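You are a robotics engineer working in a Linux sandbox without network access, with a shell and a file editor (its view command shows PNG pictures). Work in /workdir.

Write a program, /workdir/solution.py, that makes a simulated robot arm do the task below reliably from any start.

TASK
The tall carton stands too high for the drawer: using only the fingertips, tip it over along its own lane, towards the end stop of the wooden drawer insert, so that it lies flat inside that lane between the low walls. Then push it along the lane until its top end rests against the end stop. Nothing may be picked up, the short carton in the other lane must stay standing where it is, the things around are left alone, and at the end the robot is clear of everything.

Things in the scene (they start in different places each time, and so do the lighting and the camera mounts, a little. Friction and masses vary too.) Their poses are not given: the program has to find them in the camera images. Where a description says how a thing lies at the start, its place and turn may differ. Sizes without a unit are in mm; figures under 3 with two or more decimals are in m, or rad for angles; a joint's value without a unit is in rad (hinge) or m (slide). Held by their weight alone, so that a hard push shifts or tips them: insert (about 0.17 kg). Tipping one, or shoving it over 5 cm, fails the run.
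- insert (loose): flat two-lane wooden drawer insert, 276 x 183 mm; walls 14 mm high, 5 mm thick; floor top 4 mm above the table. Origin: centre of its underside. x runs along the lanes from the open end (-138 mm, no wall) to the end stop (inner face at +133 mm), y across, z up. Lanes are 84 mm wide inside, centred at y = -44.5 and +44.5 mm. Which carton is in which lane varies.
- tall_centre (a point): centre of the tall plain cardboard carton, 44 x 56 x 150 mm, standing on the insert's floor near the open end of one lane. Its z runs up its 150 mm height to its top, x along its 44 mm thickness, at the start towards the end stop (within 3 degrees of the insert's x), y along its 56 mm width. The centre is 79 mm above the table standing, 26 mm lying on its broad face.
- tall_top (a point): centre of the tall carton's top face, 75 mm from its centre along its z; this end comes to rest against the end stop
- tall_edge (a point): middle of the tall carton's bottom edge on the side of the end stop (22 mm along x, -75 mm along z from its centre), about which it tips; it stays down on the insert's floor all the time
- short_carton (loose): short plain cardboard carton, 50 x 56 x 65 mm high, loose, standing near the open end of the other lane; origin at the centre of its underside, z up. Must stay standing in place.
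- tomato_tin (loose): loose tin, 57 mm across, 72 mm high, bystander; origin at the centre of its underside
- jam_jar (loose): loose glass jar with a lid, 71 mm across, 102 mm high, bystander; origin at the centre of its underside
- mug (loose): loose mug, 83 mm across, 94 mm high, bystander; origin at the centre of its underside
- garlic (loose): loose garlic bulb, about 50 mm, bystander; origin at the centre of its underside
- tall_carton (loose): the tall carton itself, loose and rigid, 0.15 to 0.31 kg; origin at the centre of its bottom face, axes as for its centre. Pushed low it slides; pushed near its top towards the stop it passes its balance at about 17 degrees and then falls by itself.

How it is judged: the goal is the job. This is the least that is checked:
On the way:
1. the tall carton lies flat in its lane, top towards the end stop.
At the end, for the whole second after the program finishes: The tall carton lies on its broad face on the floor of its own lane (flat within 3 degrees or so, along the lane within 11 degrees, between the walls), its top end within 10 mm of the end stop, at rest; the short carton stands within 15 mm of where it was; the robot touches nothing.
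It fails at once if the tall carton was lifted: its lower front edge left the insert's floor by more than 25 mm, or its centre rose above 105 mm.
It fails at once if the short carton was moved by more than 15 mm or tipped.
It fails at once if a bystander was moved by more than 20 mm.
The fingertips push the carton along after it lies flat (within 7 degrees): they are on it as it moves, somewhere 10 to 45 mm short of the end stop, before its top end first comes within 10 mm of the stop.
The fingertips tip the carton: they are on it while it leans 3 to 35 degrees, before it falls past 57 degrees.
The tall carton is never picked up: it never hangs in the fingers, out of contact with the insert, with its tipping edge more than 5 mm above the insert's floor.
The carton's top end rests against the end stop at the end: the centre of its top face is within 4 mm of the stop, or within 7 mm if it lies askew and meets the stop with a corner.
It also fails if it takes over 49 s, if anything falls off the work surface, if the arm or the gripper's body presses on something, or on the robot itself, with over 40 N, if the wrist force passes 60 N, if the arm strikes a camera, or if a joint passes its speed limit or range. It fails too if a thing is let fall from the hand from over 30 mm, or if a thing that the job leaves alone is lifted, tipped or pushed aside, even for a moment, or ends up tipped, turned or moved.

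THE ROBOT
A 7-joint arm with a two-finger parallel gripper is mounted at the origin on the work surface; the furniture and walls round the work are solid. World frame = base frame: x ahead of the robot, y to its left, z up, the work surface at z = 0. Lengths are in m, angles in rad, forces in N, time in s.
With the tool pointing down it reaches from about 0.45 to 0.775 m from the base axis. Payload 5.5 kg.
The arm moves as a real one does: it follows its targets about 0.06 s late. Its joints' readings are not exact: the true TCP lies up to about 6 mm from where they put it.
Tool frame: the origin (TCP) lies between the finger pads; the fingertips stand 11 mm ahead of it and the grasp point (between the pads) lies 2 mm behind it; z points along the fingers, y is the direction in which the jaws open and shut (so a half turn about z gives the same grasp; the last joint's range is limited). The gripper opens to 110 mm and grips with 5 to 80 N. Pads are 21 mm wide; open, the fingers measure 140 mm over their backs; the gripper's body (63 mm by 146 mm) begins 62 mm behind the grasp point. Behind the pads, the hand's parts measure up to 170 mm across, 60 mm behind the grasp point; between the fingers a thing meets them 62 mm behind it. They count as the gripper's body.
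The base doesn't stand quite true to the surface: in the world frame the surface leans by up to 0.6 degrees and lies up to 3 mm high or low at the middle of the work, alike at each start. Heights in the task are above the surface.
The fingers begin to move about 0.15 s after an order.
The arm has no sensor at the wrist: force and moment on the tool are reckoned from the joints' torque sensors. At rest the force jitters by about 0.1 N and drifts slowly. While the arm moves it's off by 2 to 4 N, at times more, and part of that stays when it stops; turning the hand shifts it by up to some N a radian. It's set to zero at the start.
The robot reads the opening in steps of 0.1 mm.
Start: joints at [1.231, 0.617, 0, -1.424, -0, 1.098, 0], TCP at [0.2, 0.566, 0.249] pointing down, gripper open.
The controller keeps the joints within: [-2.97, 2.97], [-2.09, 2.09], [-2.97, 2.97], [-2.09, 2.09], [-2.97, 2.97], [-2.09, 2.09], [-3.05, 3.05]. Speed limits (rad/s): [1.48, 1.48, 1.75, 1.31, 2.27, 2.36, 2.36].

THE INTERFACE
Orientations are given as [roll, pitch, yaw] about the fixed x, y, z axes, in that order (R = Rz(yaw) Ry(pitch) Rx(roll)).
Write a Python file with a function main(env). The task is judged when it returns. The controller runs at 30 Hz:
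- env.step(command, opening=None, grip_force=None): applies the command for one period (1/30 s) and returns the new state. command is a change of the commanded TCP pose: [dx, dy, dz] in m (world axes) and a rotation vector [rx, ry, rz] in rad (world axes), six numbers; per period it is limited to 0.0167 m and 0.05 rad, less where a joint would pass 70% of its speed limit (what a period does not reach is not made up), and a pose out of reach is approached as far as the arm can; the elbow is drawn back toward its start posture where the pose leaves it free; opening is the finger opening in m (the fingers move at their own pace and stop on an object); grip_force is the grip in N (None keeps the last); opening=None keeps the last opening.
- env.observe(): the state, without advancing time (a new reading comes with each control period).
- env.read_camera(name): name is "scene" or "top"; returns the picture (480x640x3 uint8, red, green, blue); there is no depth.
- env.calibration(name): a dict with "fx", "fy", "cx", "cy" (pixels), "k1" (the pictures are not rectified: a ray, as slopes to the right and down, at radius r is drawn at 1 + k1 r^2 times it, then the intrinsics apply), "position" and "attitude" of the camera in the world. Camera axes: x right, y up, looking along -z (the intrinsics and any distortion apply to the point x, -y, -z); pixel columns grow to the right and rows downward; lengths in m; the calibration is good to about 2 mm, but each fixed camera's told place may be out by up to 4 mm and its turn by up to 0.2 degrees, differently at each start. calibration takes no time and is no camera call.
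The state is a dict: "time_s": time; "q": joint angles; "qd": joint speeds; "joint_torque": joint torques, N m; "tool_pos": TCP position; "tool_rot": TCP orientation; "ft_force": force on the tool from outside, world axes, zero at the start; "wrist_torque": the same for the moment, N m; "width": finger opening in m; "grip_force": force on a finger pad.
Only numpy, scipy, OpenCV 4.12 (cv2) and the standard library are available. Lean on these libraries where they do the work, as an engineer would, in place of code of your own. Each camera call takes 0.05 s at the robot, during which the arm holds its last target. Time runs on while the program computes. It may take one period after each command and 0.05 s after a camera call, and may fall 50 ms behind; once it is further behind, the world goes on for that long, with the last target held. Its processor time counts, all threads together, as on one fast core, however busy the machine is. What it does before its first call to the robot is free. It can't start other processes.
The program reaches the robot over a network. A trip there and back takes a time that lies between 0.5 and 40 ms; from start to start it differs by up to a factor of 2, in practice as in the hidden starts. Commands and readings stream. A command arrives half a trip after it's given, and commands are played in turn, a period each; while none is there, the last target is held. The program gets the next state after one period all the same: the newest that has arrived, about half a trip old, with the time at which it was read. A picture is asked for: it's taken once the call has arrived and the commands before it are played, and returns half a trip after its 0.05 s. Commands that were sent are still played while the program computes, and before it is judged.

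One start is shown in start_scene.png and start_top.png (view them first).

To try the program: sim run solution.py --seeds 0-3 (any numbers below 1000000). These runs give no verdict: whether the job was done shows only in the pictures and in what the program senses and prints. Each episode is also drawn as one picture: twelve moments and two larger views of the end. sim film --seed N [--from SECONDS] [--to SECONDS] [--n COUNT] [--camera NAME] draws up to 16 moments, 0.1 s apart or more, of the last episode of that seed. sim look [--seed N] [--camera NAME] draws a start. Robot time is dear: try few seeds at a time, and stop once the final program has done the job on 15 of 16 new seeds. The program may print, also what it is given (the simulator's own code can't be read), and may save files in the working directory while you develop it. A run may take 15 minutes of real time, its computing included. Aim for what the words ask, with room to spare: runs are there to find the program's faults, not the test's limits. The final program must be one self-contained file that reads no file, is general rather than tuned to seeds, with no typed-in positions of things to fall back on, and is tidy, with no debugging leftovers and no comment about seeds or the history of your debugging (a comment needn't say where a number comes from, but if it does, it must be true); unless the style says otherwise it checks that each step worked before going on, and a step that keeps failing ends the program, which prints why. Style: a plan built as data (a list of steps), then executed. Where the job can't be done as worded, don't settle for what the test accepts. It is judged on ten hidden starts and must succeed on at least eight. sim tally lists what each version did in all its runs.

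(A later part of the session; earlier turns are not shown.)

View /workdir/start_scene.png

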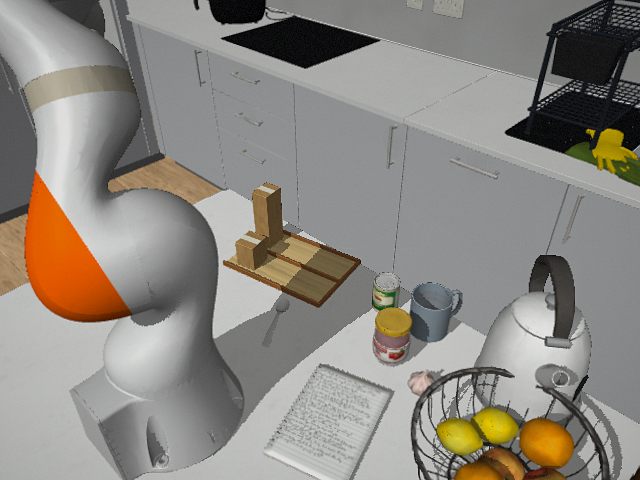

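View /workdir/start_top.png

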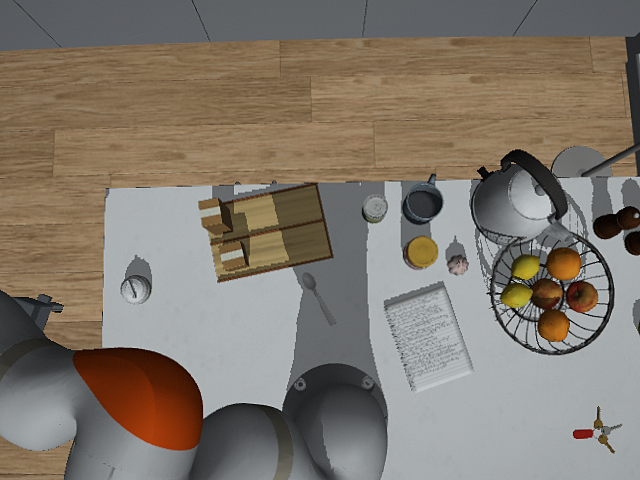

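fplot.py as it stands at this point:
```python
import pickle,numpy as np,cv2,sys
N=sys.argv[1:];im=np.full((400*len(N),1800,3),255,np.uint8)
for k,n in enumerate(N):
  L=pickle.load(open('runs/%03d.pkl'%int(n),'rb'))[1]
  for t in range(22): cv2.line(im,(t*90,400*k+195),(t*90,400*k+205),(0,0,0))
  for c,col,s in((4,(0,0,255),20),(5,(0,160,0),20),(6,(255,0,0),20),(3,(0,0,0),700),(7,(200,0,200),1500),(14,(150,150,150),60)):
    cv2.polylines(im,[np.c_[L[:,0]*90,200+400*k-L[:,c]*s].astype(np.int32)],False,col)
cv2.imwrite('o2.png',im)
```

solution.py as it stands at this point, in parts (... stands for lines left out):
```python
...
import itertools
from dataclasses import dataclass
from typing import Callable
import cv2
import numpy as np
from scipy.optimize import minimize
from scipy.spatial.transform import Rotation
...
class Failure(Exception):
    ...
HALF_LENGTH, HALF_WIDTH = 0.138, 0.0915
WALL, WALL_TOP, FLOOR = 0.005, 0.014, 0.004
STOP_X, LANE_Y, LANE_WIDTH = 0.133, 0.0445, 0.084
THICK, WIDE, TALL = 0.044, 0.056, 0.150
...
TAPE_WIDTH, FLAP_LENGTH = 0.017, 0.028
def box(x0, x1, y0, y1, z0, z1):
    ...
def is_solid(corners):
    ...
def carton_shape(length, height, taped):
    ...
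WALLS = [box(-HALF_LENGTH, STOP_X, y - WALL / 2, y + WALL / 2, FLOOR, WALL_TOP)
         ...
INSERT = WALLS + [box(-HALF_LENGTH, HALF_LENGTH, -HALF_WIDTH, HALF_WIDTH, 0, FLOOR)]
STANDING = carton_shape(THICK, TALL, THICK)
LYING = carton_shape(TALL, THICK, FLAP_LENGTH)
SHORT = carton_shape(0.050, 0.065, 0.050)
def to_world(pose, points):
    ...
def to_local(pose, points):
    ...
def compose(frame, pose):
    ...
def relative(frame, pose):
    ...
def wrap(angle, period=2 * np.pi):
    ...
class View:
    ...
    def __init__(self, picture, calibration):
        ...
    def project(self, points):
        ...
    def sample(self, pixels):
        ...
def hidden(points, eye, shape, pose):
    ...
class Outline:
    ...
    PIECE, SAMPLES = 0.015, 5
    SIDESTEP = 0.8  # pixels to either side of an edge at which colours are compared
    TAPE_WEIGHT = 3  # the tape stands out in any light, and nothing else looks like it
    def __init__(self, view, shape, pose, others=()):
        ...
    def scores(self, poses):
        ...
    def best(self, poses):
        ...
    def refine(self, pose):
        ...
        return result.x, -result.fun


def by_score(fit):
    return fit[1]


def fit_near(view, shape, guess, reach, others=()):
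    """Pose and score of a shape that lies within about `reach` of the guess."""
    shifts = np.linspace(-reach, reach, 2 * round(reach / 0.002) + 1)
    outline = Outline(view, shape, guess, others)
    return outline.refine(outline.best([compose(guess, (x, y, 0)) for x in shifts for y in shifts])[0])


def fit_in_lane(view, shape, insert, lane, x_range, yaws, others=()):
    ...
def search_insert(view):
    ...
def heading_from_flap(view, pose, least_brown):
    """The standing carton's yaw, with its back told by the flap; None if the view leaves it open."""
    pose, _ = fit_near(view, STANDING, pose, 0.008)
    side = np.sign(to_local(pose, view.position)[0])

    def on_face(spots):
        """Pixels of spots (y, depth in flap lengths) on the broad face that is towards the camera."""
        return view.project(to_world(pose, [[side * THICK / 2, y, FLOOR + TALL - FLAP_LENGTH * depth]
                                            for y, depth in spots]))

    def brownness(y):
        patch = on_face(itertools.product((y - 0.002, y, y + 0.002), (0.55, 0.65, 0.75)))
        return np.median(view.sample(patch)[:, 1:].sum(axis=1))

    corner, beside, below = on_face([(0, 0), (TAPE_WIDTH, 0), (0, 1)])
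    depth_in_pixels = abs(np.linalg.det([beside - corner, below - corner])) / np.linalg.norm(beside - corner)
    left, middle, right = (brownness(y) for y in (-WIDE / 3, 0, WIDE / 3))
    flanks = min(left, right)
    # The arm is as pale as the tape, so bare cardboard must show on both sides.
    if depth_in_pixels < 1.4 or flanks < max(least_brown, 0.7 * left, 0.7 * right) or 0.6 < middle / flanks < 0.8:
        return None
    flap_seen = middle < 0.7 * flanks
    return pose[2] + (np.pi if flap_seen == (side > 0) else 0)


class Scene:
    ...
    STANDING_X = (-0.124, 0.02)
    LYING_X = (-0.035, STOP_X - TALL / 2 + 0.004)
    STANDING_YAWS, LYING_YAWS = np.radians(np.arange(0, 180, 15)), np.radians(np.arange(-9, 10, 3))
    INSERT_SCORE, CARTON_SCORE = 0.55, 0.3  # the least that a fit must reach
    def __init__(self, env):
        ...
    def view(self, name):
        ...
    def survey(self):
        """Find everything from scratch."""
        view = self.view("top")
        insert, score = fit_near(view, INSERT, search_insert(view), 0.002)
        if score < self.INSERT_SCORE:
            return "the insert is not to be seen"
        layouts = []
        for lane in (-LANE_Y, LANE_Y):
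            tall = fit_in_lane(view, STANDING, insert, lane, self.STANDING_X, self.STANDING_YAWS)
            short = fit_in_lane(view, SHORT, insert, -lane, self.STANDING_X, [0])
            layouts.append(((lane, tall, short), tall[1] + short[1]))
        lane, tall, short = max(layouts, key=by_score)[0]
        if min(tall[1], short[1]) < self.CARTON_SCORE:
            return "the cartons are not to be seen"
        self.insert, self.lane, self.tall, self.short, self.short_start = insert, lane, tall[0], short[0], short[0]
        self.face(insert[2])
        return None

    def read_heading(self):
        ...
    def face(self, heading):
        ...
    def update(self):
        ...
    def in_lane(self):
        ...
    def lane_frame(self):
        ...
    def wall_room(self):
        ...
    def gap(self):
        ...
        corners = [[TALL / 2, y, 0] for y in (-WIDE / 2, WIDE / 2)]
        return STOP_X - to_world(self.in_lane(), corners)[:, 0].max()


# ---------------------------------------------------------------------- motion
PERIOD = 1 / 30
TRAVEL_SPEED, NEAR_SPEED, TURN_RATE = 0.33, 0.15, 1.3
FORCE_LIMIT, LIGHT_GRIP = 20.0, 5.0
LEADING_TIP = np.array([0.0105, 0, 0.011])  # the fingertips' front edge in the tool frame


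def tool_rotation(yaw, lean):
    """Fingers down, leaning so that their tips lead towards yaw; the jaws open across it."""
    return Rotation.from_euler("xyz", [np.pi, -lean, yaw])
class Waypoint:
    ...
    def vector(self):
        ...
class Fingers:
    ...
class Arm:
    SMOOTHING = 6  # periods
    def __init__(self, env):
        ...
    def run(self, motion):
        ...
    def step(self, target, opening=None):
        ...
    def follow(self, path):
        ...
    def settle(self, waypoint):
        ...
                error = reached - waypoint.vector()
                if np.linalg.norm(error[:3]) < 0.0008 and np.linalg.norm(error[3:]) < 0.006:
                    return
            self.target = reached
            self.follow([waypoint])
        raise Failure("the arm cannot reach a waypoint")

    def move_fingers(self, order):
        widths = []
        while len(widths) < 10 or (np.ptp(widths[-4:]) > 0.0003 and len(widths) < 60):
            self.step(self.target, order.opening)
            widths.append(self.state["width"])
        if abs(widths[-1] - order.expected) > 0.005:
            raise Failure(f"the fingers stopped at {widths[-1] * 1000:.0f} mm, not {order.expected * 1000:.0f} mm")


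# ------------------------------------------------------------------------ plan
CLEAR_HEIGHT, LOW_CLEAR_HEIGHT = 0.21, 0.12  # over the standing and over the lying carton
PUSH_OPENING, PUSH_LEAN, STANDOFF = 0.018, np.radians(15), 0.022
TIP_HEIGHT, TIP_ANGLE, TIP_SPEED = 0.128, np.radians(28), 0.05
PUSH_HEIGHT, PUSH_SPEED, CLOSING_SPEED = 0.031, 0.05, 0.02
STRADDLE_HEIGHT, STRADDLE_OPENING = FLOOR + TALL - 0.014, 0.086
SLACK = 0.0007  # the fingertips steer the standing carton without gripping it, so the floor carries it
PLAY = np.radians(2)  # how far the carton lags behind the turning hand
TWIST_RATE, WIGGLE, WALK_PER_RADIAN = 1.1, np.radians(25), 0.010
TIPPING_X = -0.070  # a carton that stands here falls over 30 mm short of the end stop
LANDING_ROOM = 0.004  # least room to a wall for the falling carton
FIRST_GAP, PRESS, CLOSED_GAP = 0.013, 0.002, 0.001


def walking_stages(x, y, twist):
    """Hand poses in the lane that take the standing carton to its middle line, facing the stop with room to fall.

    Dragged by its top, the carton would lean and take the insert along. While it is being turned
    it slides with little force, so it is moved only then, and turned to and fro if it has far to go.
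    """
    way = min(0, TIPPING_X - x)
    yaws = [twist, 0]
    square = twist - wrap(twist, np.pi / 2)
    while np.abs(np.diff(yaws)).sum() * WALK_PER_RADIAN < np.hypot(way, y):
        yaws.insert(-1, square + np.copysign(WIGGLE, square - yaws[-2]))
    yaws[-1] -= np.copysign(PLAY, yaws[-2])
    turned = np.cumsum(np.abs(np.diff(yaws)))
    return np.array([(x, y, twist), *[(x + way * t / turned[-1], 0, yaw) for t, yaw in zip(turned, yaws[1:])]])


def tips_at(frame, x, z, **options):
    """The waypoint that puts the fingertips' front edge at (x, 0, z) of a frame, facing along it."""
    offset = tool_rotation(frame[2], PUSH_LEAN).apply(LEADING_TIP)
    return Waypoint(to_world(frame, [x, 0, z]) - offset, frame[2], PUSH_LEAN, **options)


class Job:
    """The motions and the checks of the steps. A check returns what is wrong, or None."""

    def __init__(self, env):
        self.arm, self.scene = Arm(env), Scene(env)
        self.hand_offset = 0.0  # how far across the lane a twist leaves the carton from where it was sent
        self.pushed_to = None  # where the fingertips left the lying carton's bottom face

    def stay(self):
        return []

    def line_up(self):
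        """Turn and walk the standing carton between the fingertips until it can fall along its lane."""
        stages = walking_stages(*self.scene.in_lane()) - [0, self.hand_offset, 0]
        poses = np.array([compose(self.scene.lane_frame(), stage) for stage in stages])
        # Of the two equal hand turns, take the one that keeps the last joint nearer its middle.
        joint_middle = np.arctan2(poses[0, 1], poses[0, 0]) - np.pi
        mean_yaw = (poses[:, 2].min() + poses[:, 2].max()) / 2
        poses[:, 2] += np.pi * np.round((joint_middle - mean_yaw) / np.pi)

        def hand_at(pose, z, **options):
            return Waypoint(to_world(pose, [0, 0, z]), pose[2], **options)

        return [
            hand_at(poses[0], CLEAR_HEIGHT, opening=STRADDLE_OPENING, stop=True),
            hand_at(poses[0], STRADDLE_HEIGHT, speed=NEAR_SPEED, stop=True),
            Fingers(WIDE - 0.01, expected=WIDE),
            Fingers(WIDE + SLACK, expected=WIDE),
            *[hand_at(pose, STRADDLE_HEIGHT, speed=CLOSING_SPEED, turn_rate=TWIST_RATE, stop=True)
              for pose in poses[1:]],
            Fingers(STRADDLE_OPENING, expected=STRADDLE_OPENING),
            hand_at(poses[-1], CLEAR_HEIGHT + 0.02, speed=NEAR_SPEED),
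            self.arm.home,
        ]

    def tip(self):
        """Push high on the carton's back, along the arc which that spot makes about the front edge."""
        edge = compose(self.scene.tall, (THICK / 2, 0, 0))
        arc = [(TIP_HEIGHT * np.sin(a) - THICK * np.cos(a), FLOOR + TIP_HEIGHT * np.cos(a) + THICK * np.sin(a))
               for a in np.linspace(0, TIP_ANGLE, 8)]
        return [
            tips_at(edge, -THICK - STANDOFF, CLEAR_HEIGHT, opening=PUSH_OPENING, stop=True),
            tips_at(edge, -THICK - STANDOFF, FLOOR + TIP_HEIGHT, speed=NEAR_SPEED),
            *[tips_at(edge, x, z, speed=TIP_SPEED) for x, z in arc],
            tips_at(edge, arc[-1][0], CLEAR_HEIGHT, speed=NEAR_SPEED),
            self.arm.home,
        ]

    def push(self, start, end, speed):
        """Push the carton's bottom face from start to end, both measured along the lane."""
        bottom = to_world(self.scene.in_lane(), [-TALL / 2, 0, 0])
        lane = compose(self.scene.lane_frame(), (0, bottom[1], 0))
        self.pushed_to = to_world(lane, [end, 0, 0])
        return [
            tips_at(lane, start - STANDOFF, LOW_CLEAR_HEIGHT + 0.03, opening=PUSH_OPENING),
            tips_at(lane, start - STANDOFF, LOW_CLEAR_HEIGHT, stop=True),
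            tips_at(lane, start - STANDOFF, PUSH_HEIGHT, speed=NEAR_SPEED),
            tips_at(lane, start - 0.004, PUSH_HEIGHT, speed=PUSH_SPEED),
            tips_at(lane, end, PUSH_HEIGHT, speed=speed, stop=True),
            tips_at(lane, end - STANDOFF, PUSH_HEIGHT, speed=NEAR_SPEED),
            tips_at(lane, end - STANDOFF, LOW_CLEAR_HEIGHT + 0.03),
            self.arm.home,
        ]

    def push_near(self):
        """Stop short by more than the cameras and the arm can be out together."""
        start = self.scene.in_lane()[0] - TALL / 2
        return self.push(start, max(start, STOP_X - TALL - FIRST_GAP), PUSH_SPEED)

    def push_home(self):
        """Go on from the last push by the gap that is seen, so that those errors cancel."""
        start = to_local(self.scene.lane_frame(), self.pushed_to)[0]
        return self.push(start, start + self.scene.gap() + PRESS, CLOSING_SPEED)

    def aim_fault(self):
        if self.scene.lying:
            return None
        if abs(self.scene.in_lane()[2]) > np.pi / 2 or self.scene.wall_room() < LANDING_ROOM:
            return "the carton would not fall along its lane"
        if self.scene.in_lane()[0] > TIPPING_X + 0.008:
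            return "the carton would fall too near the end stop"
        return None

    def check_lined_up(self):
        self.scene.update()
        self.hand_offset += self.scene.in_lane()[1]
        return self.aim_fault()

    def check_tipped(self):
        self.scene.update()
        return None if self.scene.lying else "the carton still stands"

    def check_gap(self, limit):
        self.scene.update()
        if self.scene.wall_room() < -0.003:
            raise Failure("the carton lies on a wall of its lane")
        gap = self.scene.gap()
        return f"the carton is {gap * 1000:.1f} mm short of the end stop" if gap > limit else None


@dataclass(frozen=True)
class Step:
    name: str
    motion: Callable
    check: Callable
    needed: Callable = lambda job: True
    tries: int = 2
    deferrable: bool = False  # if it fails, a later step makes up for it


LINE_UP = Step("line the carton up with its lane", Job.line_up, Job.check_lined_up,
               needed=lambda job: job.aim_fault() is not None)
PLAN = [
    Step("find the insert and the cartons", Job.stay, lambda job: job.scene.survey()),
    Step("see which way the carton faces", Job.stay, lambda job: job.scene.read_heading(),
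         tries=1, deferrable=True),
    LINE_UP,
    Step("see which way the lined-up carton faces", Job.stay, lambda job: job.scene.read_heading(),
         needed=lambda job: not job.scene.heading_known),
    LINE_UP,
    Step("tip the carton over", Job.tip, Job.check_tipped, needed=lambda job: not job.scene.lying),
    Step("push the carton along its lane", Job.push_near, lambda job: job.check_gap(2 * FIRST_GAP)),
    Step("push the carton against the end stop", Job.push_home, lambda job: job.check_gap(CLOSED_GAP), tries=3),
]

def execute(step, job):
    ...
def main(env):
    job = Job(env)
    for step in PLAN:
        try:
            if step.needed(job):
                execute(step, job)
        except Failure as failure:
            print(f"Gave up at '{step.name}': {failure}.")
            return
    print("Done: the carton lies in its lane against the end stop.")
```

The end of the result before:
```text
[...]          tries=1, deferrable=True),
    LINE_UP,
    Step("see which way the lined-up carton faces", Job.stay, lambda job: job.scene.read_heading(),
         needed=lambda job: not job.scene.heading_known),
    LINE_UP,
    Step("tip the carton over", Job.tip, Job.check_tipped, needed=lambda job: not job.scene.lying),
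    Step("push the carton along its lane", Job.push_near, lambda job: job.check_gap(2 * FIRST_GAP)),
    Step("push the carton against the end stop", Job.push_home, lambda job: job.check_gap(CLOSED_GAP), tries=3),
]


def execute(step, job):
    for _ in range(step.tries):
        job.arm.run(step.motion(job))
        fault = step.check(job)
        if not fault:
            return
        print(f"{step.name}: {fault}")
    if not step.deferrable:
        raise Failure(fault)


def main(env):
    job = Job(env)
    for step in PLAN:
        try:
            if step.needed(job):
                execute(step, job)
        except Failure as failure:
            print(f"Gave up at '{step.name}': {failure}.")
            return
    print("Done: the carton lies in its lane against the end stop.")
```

```bash
cd /workdir; sim film --seed 114 --from 3.6 --to 7.4 --n 16 --camera scene; python3 fplot.py 17 18 19; python3 -c "
import cv2,glob,os,numpy as np
f=max(glob.glob('pics/part*'),key=os.path.getmtime);im=cv2.imread(f);print(im.shape)
w=im.shape[1]//4;h=im.shape[0]//4
t=[cv2.resize(im[r*h+50:r*h+130,c*w+80:c*w+135],None,fx=4.2,fy=4.2,interpolation=cv2.INTER_CUBIC) for r in range(4) for c in range(4)]
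cv2.imwrite('o.png',np.vstack([np.hstack(t[:8]),np.hstack(t[8:])]))"
```

View /workdir/o.png

View /workdir/o2.png

```text
picture: /workdir/pics/part_2_114.png
(900, 1200, 3)
```

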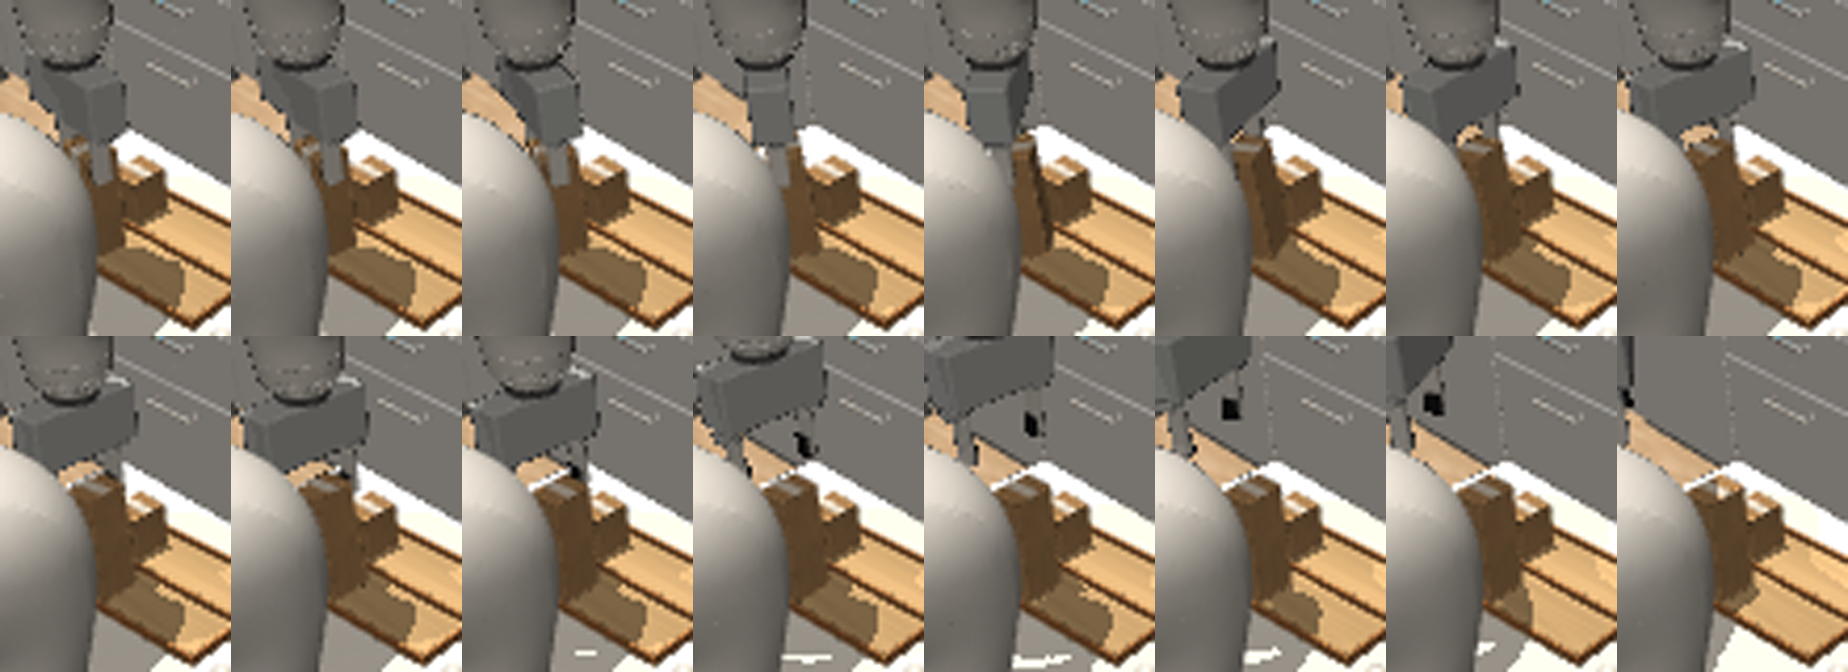

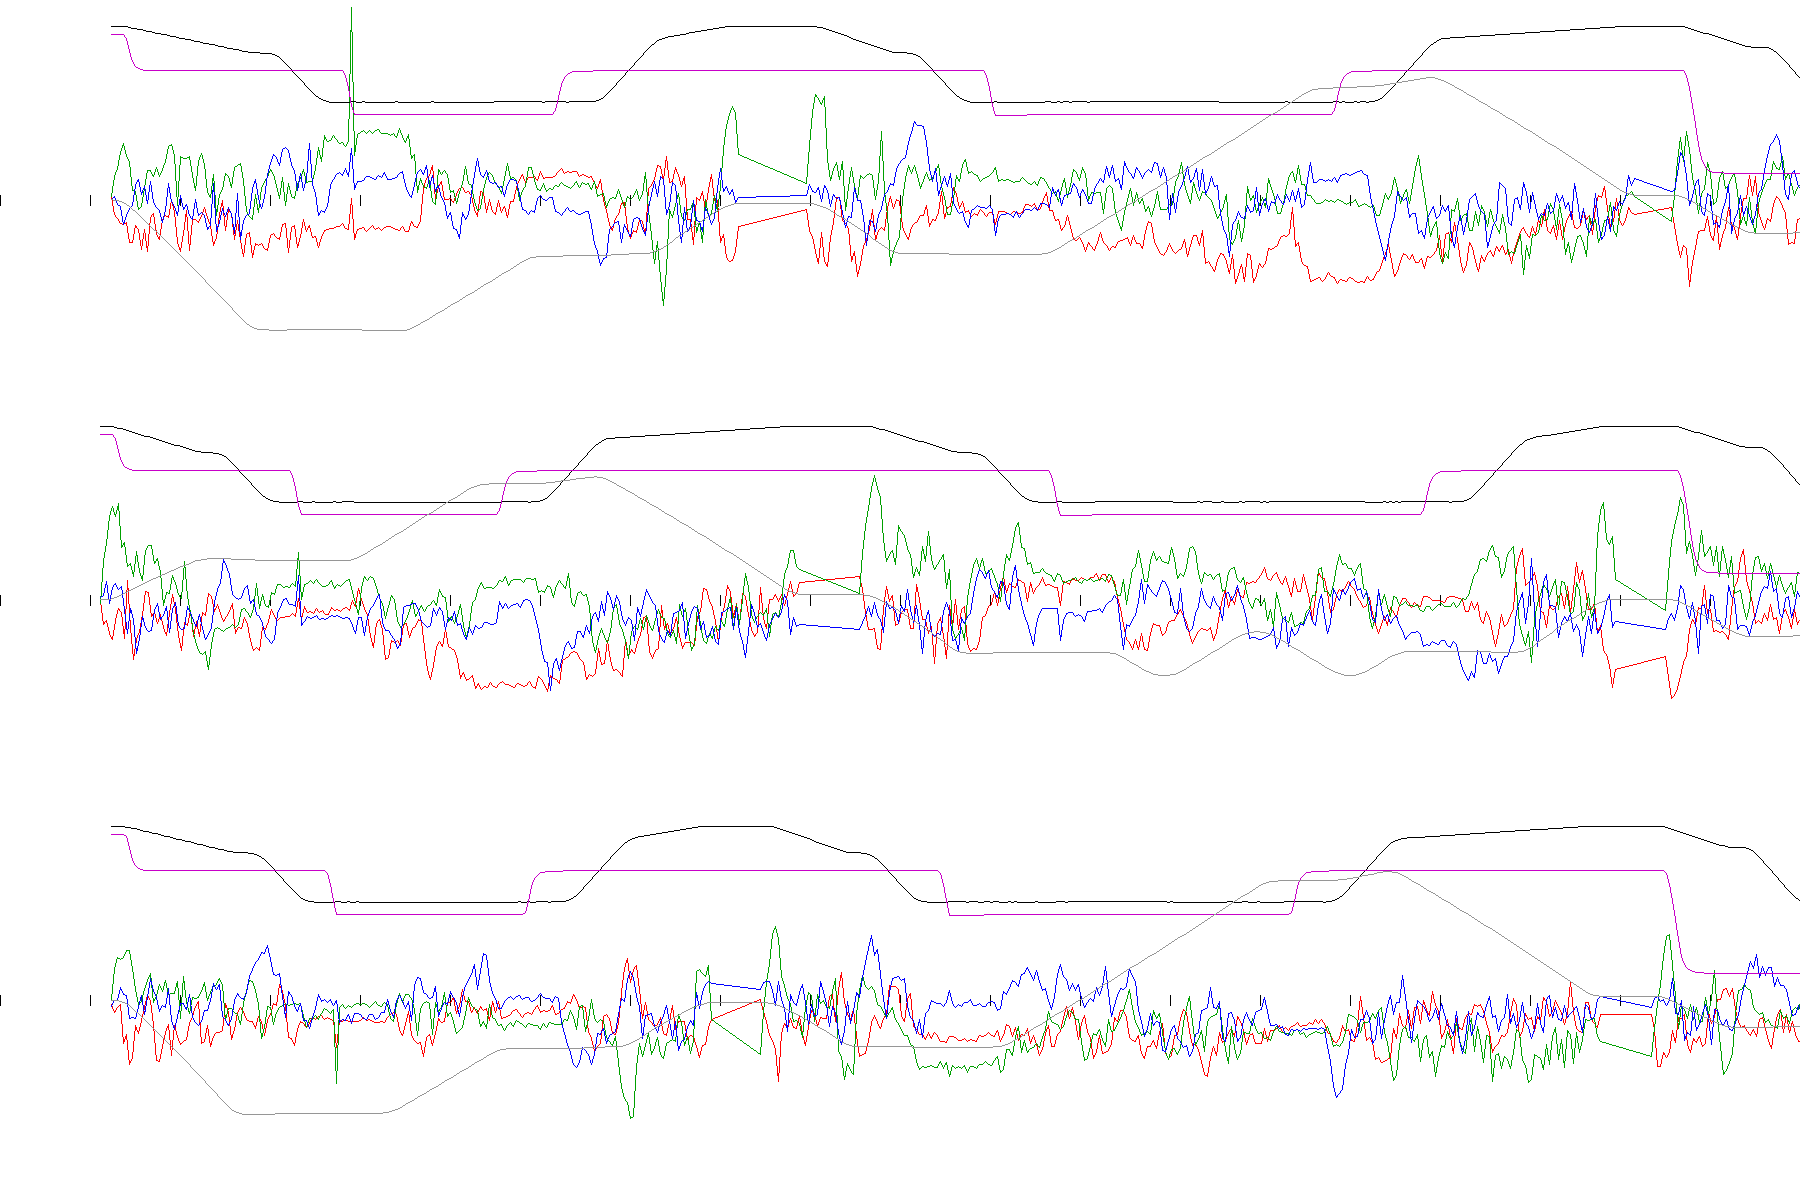

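```bash
cd /workdir; python3 - <<'E'
s=open('solution.py').read()
def rep(a,b):
    global s
    assert s.count(a)==1,a
    s=s.replace(a,b)
a=s.index('    def move_fingers'); b=s.index('# ------------------------------------------------------------------------ plan')
s=s[:a]+'''    def move_fingers(self, order):
        count = int(abs(order.opening - self.state["width"]) / FINGER_SPEED / PERIOD) + 1
        ramp = np.linspace(self.state["width"], order.opening, count + 1)[1:]
        for opening in [*ramp, *[order.opening] * FINGER_DELAY]:
            self.step(self.target, opening)
        if abs(self.state["width"] - order.expected) > 0.003:
            raise Failure(f"the fingers stopped {self.state['width']:.3f} m apart, not {order.expected:.3f} m")


'''+s[b:]
rep('''FORCE_LIMIT, LIGHT_GRIP''','''FINGER_SPEED, FINGER_DELAY = 0.07, 8  # the delay is in periods
FORCE_LIMIT, LIGHT_GRIP''')
rep('Fingers(WIDE - 0.01, expected=WIDE)','Fingers(WIDE - 0.005, expected=WIDE)')
rep('''TWIST_RATE, WIGGLE, WALK_PER_RADIAN = 1.1, np.radians(25), 0.010
''','''TWIST_RATE, WALK_PER_RADIAN = 1.1, 0.010
SETTLING_WIGGLE, WIGGLE = np.radians(10), np.radians(25)
''')
rep('''to and fro if it has far to go.
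''','''to and fro if it has far to go.
    A small wiggle comes first, for its foot to follow where the closing fingers have put its top.
''')
rep('''    return np.array([(x, y, twist), *[(x + way * t / turned[-1], 0, yaw) for t, yaw in zip(turned, yaws[1:])]])
''','''    settling = [(x, y, twist + np.copysign(SETTLING_WIGGLE, yaws[1] - twist) * k) for k in (0, -1, 1, -1)]
    return np.array(settling + [(x + way * t / turned[-1], 0, yaw) for t, yaw in zip(turned, yaws[1:])])
''')
open('solution.py','w').write(s)
E
cat solution.py devtail.py > dev.py; for s in 114 48 284; do sim run dev.py --seeds $s | grep -v -e survey -e '1 run' -e printed; done
```

```text
seed 114: ran (38.79 s, 2.35 s of it while the program computed)
  peaks (forces smoothed over 0.04 s; joint_speed as a share of its limit): {'wrist_N': 4.3, 'joint_speed': 0.59}
    read_heading t=0.0 cpu=0.2 ins [376.5 235.7 -84.9] lane -1.0 tall [-73.2  -1.1  81. ] stand room -131.1  short 0.0
    see which way the carton faces: neither camera shows which side has the tape flap
    update t=11.1 cpu=1.6 ins [376.5 235.7 -84.9] lane -1.0 tall [-60.4  -8.3  -1.9] stand room -0.1  short 0.1
    line the carton up with its lane: the carton would not fall along its lane
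    update t=21.2 cpu=1.8 ins [376.6 235.7 -84.9] lane -1.0 tall [-70.3  -0.5  -1.4] stand room 9.2  short 0.1
    read_heading t=21.2 cpu=0.1 ins [376.6 235.7 -84.9] lane -1.0 tall [-70.3  -0.5  -1.4] stand room 9.2  short 0.1
    update t=26.9 cpu=1.8 ins [376.5 235.4 -84.8] lane -1.0 tall [24.7 -1.3  0.2] lying room 12.4 gap 33.1 short 0.2
    update t=32.1 cpu=0.6 ins [376.5 235.4 -84.8] lane -1.0 tall [50.9 -2.4 -0.3] lying room 11.2 gap 6.9 short 0.1
    update t=37.3 cpu=0.5 ins [376.6 234.4 -84.6] lane -1.0 tall [58.9 -2.4 -0.2] lying room 11.3 gap -1.0 short 0.5
    Done: the carton lies in its lane against the end stop.
    runs/020.pkl max|q| [1.26 0.8  0.47 2.01 0.36 1.14 2.07]
seed 114 drawn, picture: /workdir/pics/film_67_114.png
seed 48: ran (40.2 s, 1.98 s of it while the program computed)
  peaks (forces smoothed over 0.04 s; joint_speed as a share of its limit): {'wrist_N': 4.29, 'joint_speed': 0.55}
    read_heading t=0.0 cpu=0.2 ins [375.8 247.3 -85.3] lane -1.0 tall [-97.3   6.5  82.4] stand room -138.7  short 0.0
    see which way the carton faces: neither camera shows which side has the tape flap
    update t=10.9 cpu=1.5 ins [375.8 247.3 -85.3] lane -1.0 tall [-94.6  -0.7  -2.5] stand room 5.9  short 0.1
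    read_heading t=10.9 cpu=0.1 ins [375.8 247.3 -85.3] lane -1.0 tall [-94.6  -0.7 177.5] stand room 7.3  short 0.1
    update t=22.7 cpu=1.8 ins [375.8 247.3 -85.4] lane -1.0 tall [-83.5  -0.3  -1.1] stand room 10.3  short 0.1
    update t=28.3 cpu=1.4 ins [375.8 246.9 -85.1] lane -1.0 tall [ 9.9 -2.1 -1. ] lying room 10.7 gap 47.7 short 0.1
    update t=33.6 cpu=0.4 ins [375.8 247.  -85.1] lane -1.0 tall [51.1 -2.  -0.6] lying room 11.2 gap 6.6 short 0.1
    update t=38.7 cpu=0.4 ins [375.9 245.9 -84.8] lane -1.0 tall [59.1 -2.1 -0.5] lying room 11.3 gap -1.3 short 1.2
    Done: the carton lies in its lane against the end stop.
    runs/021.pkl max|q| [1.26 0.83 0.54 1.92 0.44 1.18 2.19]
seed 48 drawn, picture: /workdir/pics/film_68_48.png
seed 284: ran (33.44 s, 1.9 s of it while the program computed)
  peaks (forces smoothed over 0.04 s; joint_speed as a share of its limit): {'wrist_N': 4.74, 'joint_speed': 0.48}
    read_heading t=0.0 cpu=0.1 ins [432.  103.3 -79.4] lane 1.0 tall [-48.9   2.   89.8] stand room -132.1  short 0.0
    update t=12.9 cpu=1.0 ins [432.  103.5 -79.4] lane 1.0 tall [-63.   -5.2  -0.3] stand room 7.9  short 0.1
    update t=19.6 cpu=1.3 ins [432.1 103.3 -79.5] lane 1.0 tall [30.6 -6.6 -1.4] lying room 5.6 gap 26.8 short 0.2
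    update t=25.7 cpu=0.5 ins [432.1 103.2 -79.5] lane 1.0 tall [50.5 -5.8 -0.5] lying room 7.5 gap 7.3 short 0.2
    update t=31.9 cpu=0.6 ins [432.5 102.1 -79.7] lane 1.0 tall [57.7 -5.9 -0.5] lying room 7.4 gap 0.1 short 1.1
    Done: the carton lies in its lane against the end stop.
    runs/022.pkl max|q| [1.25 0.83 0.37 1.84 0.34 1.11 1.67]
seed 284 drawn, picture: /workdir/pics/film_69_284.png
```

```bash
cd /workdir; python3 - <<'E'
s=open('solution.py').read()
def rep(a,b):
    global s
    assert s.count(a)==1,a
    s=s.replace(a,b)
a=s.index('def walking_stages'); b=s.index('def tips_at')
s=s[:a]+'''def walking_stages(x, y, twist):
    """Hand poses in the lane that take the standing carton to its middle line, facing the stop with room to fall.

    Dragged by its top, the carton would lean and take the insert along. While it is being turned
    it slides with little force, so it is moved only then, and turned to and fro if it has far to go.
    A small wiggle comes first, for its foot to follow where the closing fingers have put its top.
    """
    yaws = [twist, 0]
    square = twist - wrap(twist, np.pi / 2)
    while np.abs(np.diff(yaws)).sum() * WALK_PER_RADIAN < np.hypot(max(0, x - GOOD_X), y):
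        yaws.insert(-1, square + np.copysign(WIGGLE, square - yaws[-2]))
    yaws[-1] -= np.copysign(PLAY, yaws[-2])
    turned = np.cumsum(np.abs(np.diff(yaws)))
    way_back = np.clip(x - BEST_X, 0, turned[-1] * WALK_PER_RADIAN)
    settling = [(x, y, twist + np.copysign(SETTLING_WIGGLE, yaws[1] - twist) * k) for k in (0, -1, 1, -1)]
    return np.array(settling + [(x - way_back * t / turned[-1], 0, yaw) for t, yaw in zip(turned, yaws[1:])])


'''+s[b:]
a=s.index('CLEAR_HEIGHT, LOW_CLEAR'); b=s.index('def walking_stages')
s=s[:a]+'''CLEAR_HEIGHT, LOW_CLEAR_HEIGHT = 0.21, 0.12  # over the standing and over the lying carton

# Lining up
STRADDLE_HEIGHT, STRADDLE_OPENING = FLOOR + TALL - 0.014, 0.086
SLACK = 0.0007  # the fingertips steer the standing carton without gripping it, so the floor carries it
PLAY = np.radians(2)  # how far the carton lags behind the turning hand
TWIST_RATE, WALK_PER_RADIAN = 1.1, 0.010
SETTLING_WIGGLE, WIGGLE = np.radians(10), np.radians(25)
# Places along the lane from which the carton falls 45, 30 and 20 mm short of the end stop.
BEST_X, GOOD_X, LAST_X = STOP_X - TALL - THICK / 2 - np.array([0.045, 0.030, 0.020])
LANDING_ROOM = 0.004  # least room to a wall for the falling carton

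# Tipping and pushing
PUSH_OPENING, PUSH_LEAN, STANDOFF = 0.018, np.radians(15), 0.022
TIP_HEIGHT, TIP_ANGLE, TIP_SPEED = 0.128, np.radians(28), 0.05
PUSH_HEIGHT, PUSH_SPEED, CREEP_SPEED = 0.031, 0.05, 0.02
FIRST_GAP = 0.013  # what the first push leaves open
PRESS = 0.002  # how far the last push goes beyond the gap that is seen
CLOSED_GAP = 0.001


'''+s[b:]
s=s.replace('CLOSING_SPEED','CREEP_SPEED')
rep('> TIPPING_X + 0.008','> LAST_X')
rep('''            return None
        if abs(self.scene.in_lane()[2])''','''            return None
        if not self.scene.heading_known:
            return "the carton's back cannot be told from its front"
        if abs(self.scene.in_lane()[2])''')
rep('''        self.hand_offset += self.scene.in_lane()[1]
''','''        self.hand_offset += self.scene.in_lane()[1]
        if not (self.scene.heading_known or self.scene.lying):
            self.scene.read_heading()
''')
a=s.index('LINE_UP = Step'); b=s.index('    Step("tip the')
s=s[:a]+'''PLAN = [
    Step("find the insert and the cartons", Job.stay, lambda job: job.scene.survey()),
    Step("see which way the carton faces", Job.stay, lambda job: job.scene.read_heading(),
         tries=1, deferrable=True),
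    Step("line the carton up with its lane", Job.line_up, Job.check_lined_up,
         needed=lambda job: job.aim_fault() is not None, tries=3),
'''+s[b:]
rep('''    print("Done: the carton lies in its lane against the end stop.")''','''    print(f"Done: the carton lies against the end stop (gap seen: {job.scene.gap() * 1000:.1f} mm).")''')
rep('''def fit_near(view, shape, guess, reach, others=()):''','''def fit_near(view, shape, guess, reach):''')
rep('Outline(view, shape, guess, others)','Outline(view, shape, guess)')
open('solution.py','w').write(s)
E
python3 -m pyflakes solution.py 2>/dev/null; sim run solution.py --seeds 5000-5015 > final.txt; grep -v -e printed -e drawn final.txt; sim tally | tail -2
```

```text
seed 5000: ran (21.27 s, 1.28 s of it while the program computed)
  peaks (forces smoothed over 0.04 s; joint_speed as a share of its limit): {'wrist_N': 4.77, 'joint_speed': 0.41}
    Done: the carton lies against the end stop (gap seen: -0.7 mm).
seed 5001: ran (30.39 s, 1.68 s of it while the program computed)
  peaks (forces smoothed over 0.04 s; joint_speed as a share of its limit): {'wrist_N': 4.64, 'joint_speed': 0.42}
    Done: the carton lies against the end stop (gap seen: -1.1 mm).
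seed 5002: ran (21.14 s, 1.62 s of it while the program computed)
  peaks (forces smoothed over 0.04 s; joint_speed as a share of its limit): {'wrist_N': 4.75, 'joint_speed': 0.39}
    Done: the carton lies against the end stop (gap seen: -1.3 mm).
seed 5003: ran (27.92 s, 2.17 s of it while the program computed)
  peaks (forces smoothed over 0.04 s; joint_speed as a share of its limit): {'wrist_N': 4.31, 'joint_speed': 0.54}
    Done: the carton lies against the end stop (gap seen: -1.7 mm).
seed 5004: ran (21.07 s, 1.72 s of it while the program computed)
  peaks (forces smoothed over 0.04 s; joint_speed as a share of its limit): {'wrist_N': 4.73, 'joint_speed': 0.42}
    Done: the carton lies against the end stop (gap seen: -0.5 mm).
seed 5005: ran (20.85 s, 1.61 s of it while the program computed)
  peaks (forces smoothed over 0.04 s; joint_speed as a share of its limit): {'wrist_N': 4.7, 'joint_speed': 0.41}
    Done: the carton lies against the end stop (gap seen: -1.0 mm).
seed 5006: ran (18.91 s, 1.42 s of it while the program computed)
  peaks (forces smoothed over 0.04 s; joint_speed as a share of its limit): {'wrist_N': 4.4, 'joint_speed': 0.41}
    Done: the carton lies against the end stop (gap seen: -1.5 mm).
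seed 5007: ran (20.24 s, 1.42 s of it while the program computed)
  peaks (forces smoothed over 0.04 s; joint_speed as a share of its limit): {'wrist_N': 4.63, 'joint_speed': 0.47}
    Done: the carton lies against the end stop (gap seen: -1.4 mm).
seed 5008: ran (27.86 s, 2.02 s of it while the program computed)
  peaks (forces smoothed over 0.04 s; joint_speed as a share of its limit): {'wrist_N': 4.32, 'joint_speed': 0.6}
    see which way the carton faces: neither camera shows which side has the tape flap
    Done: the carton lies against the end stop (gap seen: -1.5 mm).
seed 5009: ran (20.78 s, 1.59 s of it while the program computed)
  peaks (forces smoothed over 0.04 s; joint_speed as a share of its limit): {'wrist_N': 4.74, 'joint_speed': 0.38}
    Done: the carton lies against the end stop (gap seen: -1.1 mm).
seed 5010: ran (20.73 s, 1.68 s of it while the program computed)
  peaks (forces smoothed over 0.04 s; joint_speed as a share of its limit): {'wrist_N': 4.7, 'joint_speed': 0.41}
    Done: the carton lies against the end stop (gap seen: -0.6 mm).
seed 5011: ran (18.82 s, 1.74 s of it while the program computed)
  peaks (forces smoothed over 0.04 s; joint_speed as a share of its limit): {'wrist_N': 4.43, 'joint_speed': 0.42}
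    Done: the carton lies against the end stop (gap seen: -1.5 mm).
seed 5012: ran (17.87 s, 1.17 s of it while the program computed)
  peaks (forces smoothed over 0.04 s; joint_speed as a share of its limit): {'wrist_N': 4.29, 'joint_speed': 0.44}
    Done: the carton lies against the end stop (gap seen: -1.4 mm).
seed 5013: ran (19.96 s, 1.57 s of it while the program computed)
  peaks (forces smoothed over 0.04 s; joint_speed as a share of its limit): {'wrist_N': 4.68, 'joint_speed': 0.39}
    Done: the carton lies against the end stop (gap seen: -0.7 mm).
seed 5014: ran (32.09 s, 2.57 s of it while the program computed)
  peaks (forces smoothed over 0.04 s; joint_speed as a share of its limit): {'wrist_N': 4.53, 'joint_speed': 0.51}
    Done: the carton lies against the end stop (gap seen: -0.7 mm).
seed 5015: ran (21.59 s, 1.23 s of it while the program computed)
  peaks (forces smoothed over 0.04 s; joint_speed as a share of its limit): {'wrist_N': 4.8, 'joint_speed': 0.42}
    Done: the carton lies against the end stop (gap seen: -0.6 mm).
16 run
version 10, dev.py: 3 runs, on seeds 48,114,284; peak wrist force 5 N, highest fall 0 mm, largest shift of a thing to be left alone 1 mm
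version 11, solution.py as it stands: 16 runs, on seeds 5000-5015; peak wrist force 5 N, highest fall 1 mm, largest shift of a thing to be left alone 2 mm
```

```bash
cd /workdir; python3 - <<'E'
import cv2,numpy as np,pickle
t=[]
for l in open('final.txt'):
    if 'drawn' in l:
        im=cv2.imread(l.split()[-1]);x=cv2.resize(im[675+150:675+295,135:335],None,fx=2.35,fy=2.35,interpolation=cv2.INTER_CUBIC);cv2.putText(x,l.split()[1],(5,22),0,.7,(0,0,255),2);t.append(x)
cv2.imwrite('o.png',np.vstack([np.hstack(t[i:i+4]) for i in range(0,16,4)]))
from solution import *
P=pickle.load(open('runs/021.pkl','rb'))[0]
class E:
    i=-1
    def observe(s): return {'tool_pos':[.2,.566,.249],'tool_rot':[3.14,0,-1.91]}
    def read_camera(s,n): s.i+=1; assert P[s.i][0]==n; return P[s.i][2]
    def calibration(s,n): return P[s.i][3]
Arm.run=lambda s,m: print('  motion of',len(m),'items') if m else None
main(E())
E
```

View /workdir/o.png

```text
see which way the carton faces: neither camera shows which side has the tape flap
  motion of 11 items
line the carton up with its lane: the carton would not fall along its lane
  motion of 11 items
  motion of 12 items
  motion of 8 items
  motion of 8 items
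Done: the carton lies against the end stop (gap seen: -1.3 mm).
```

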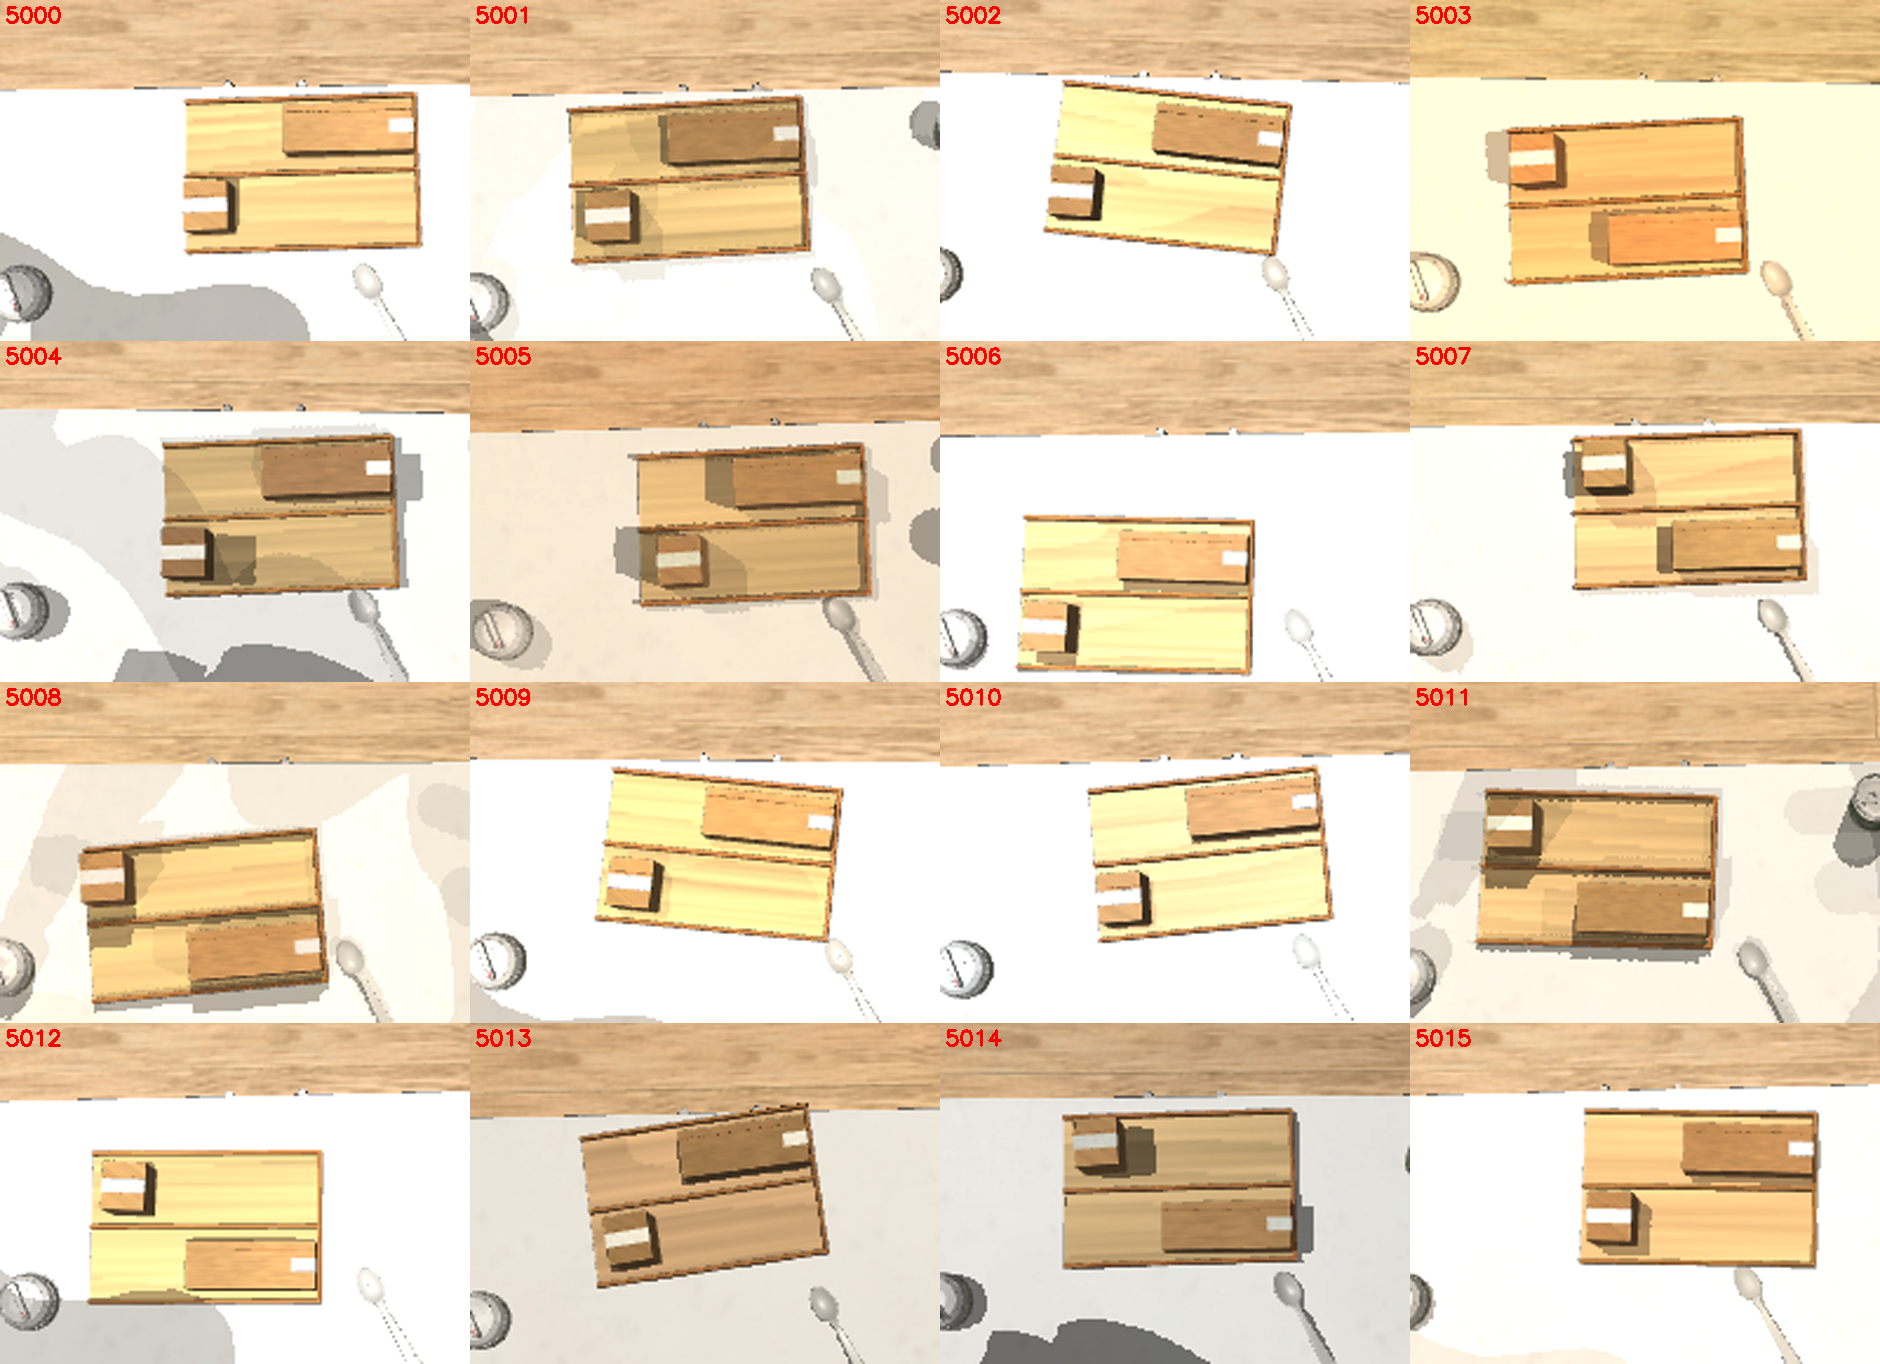

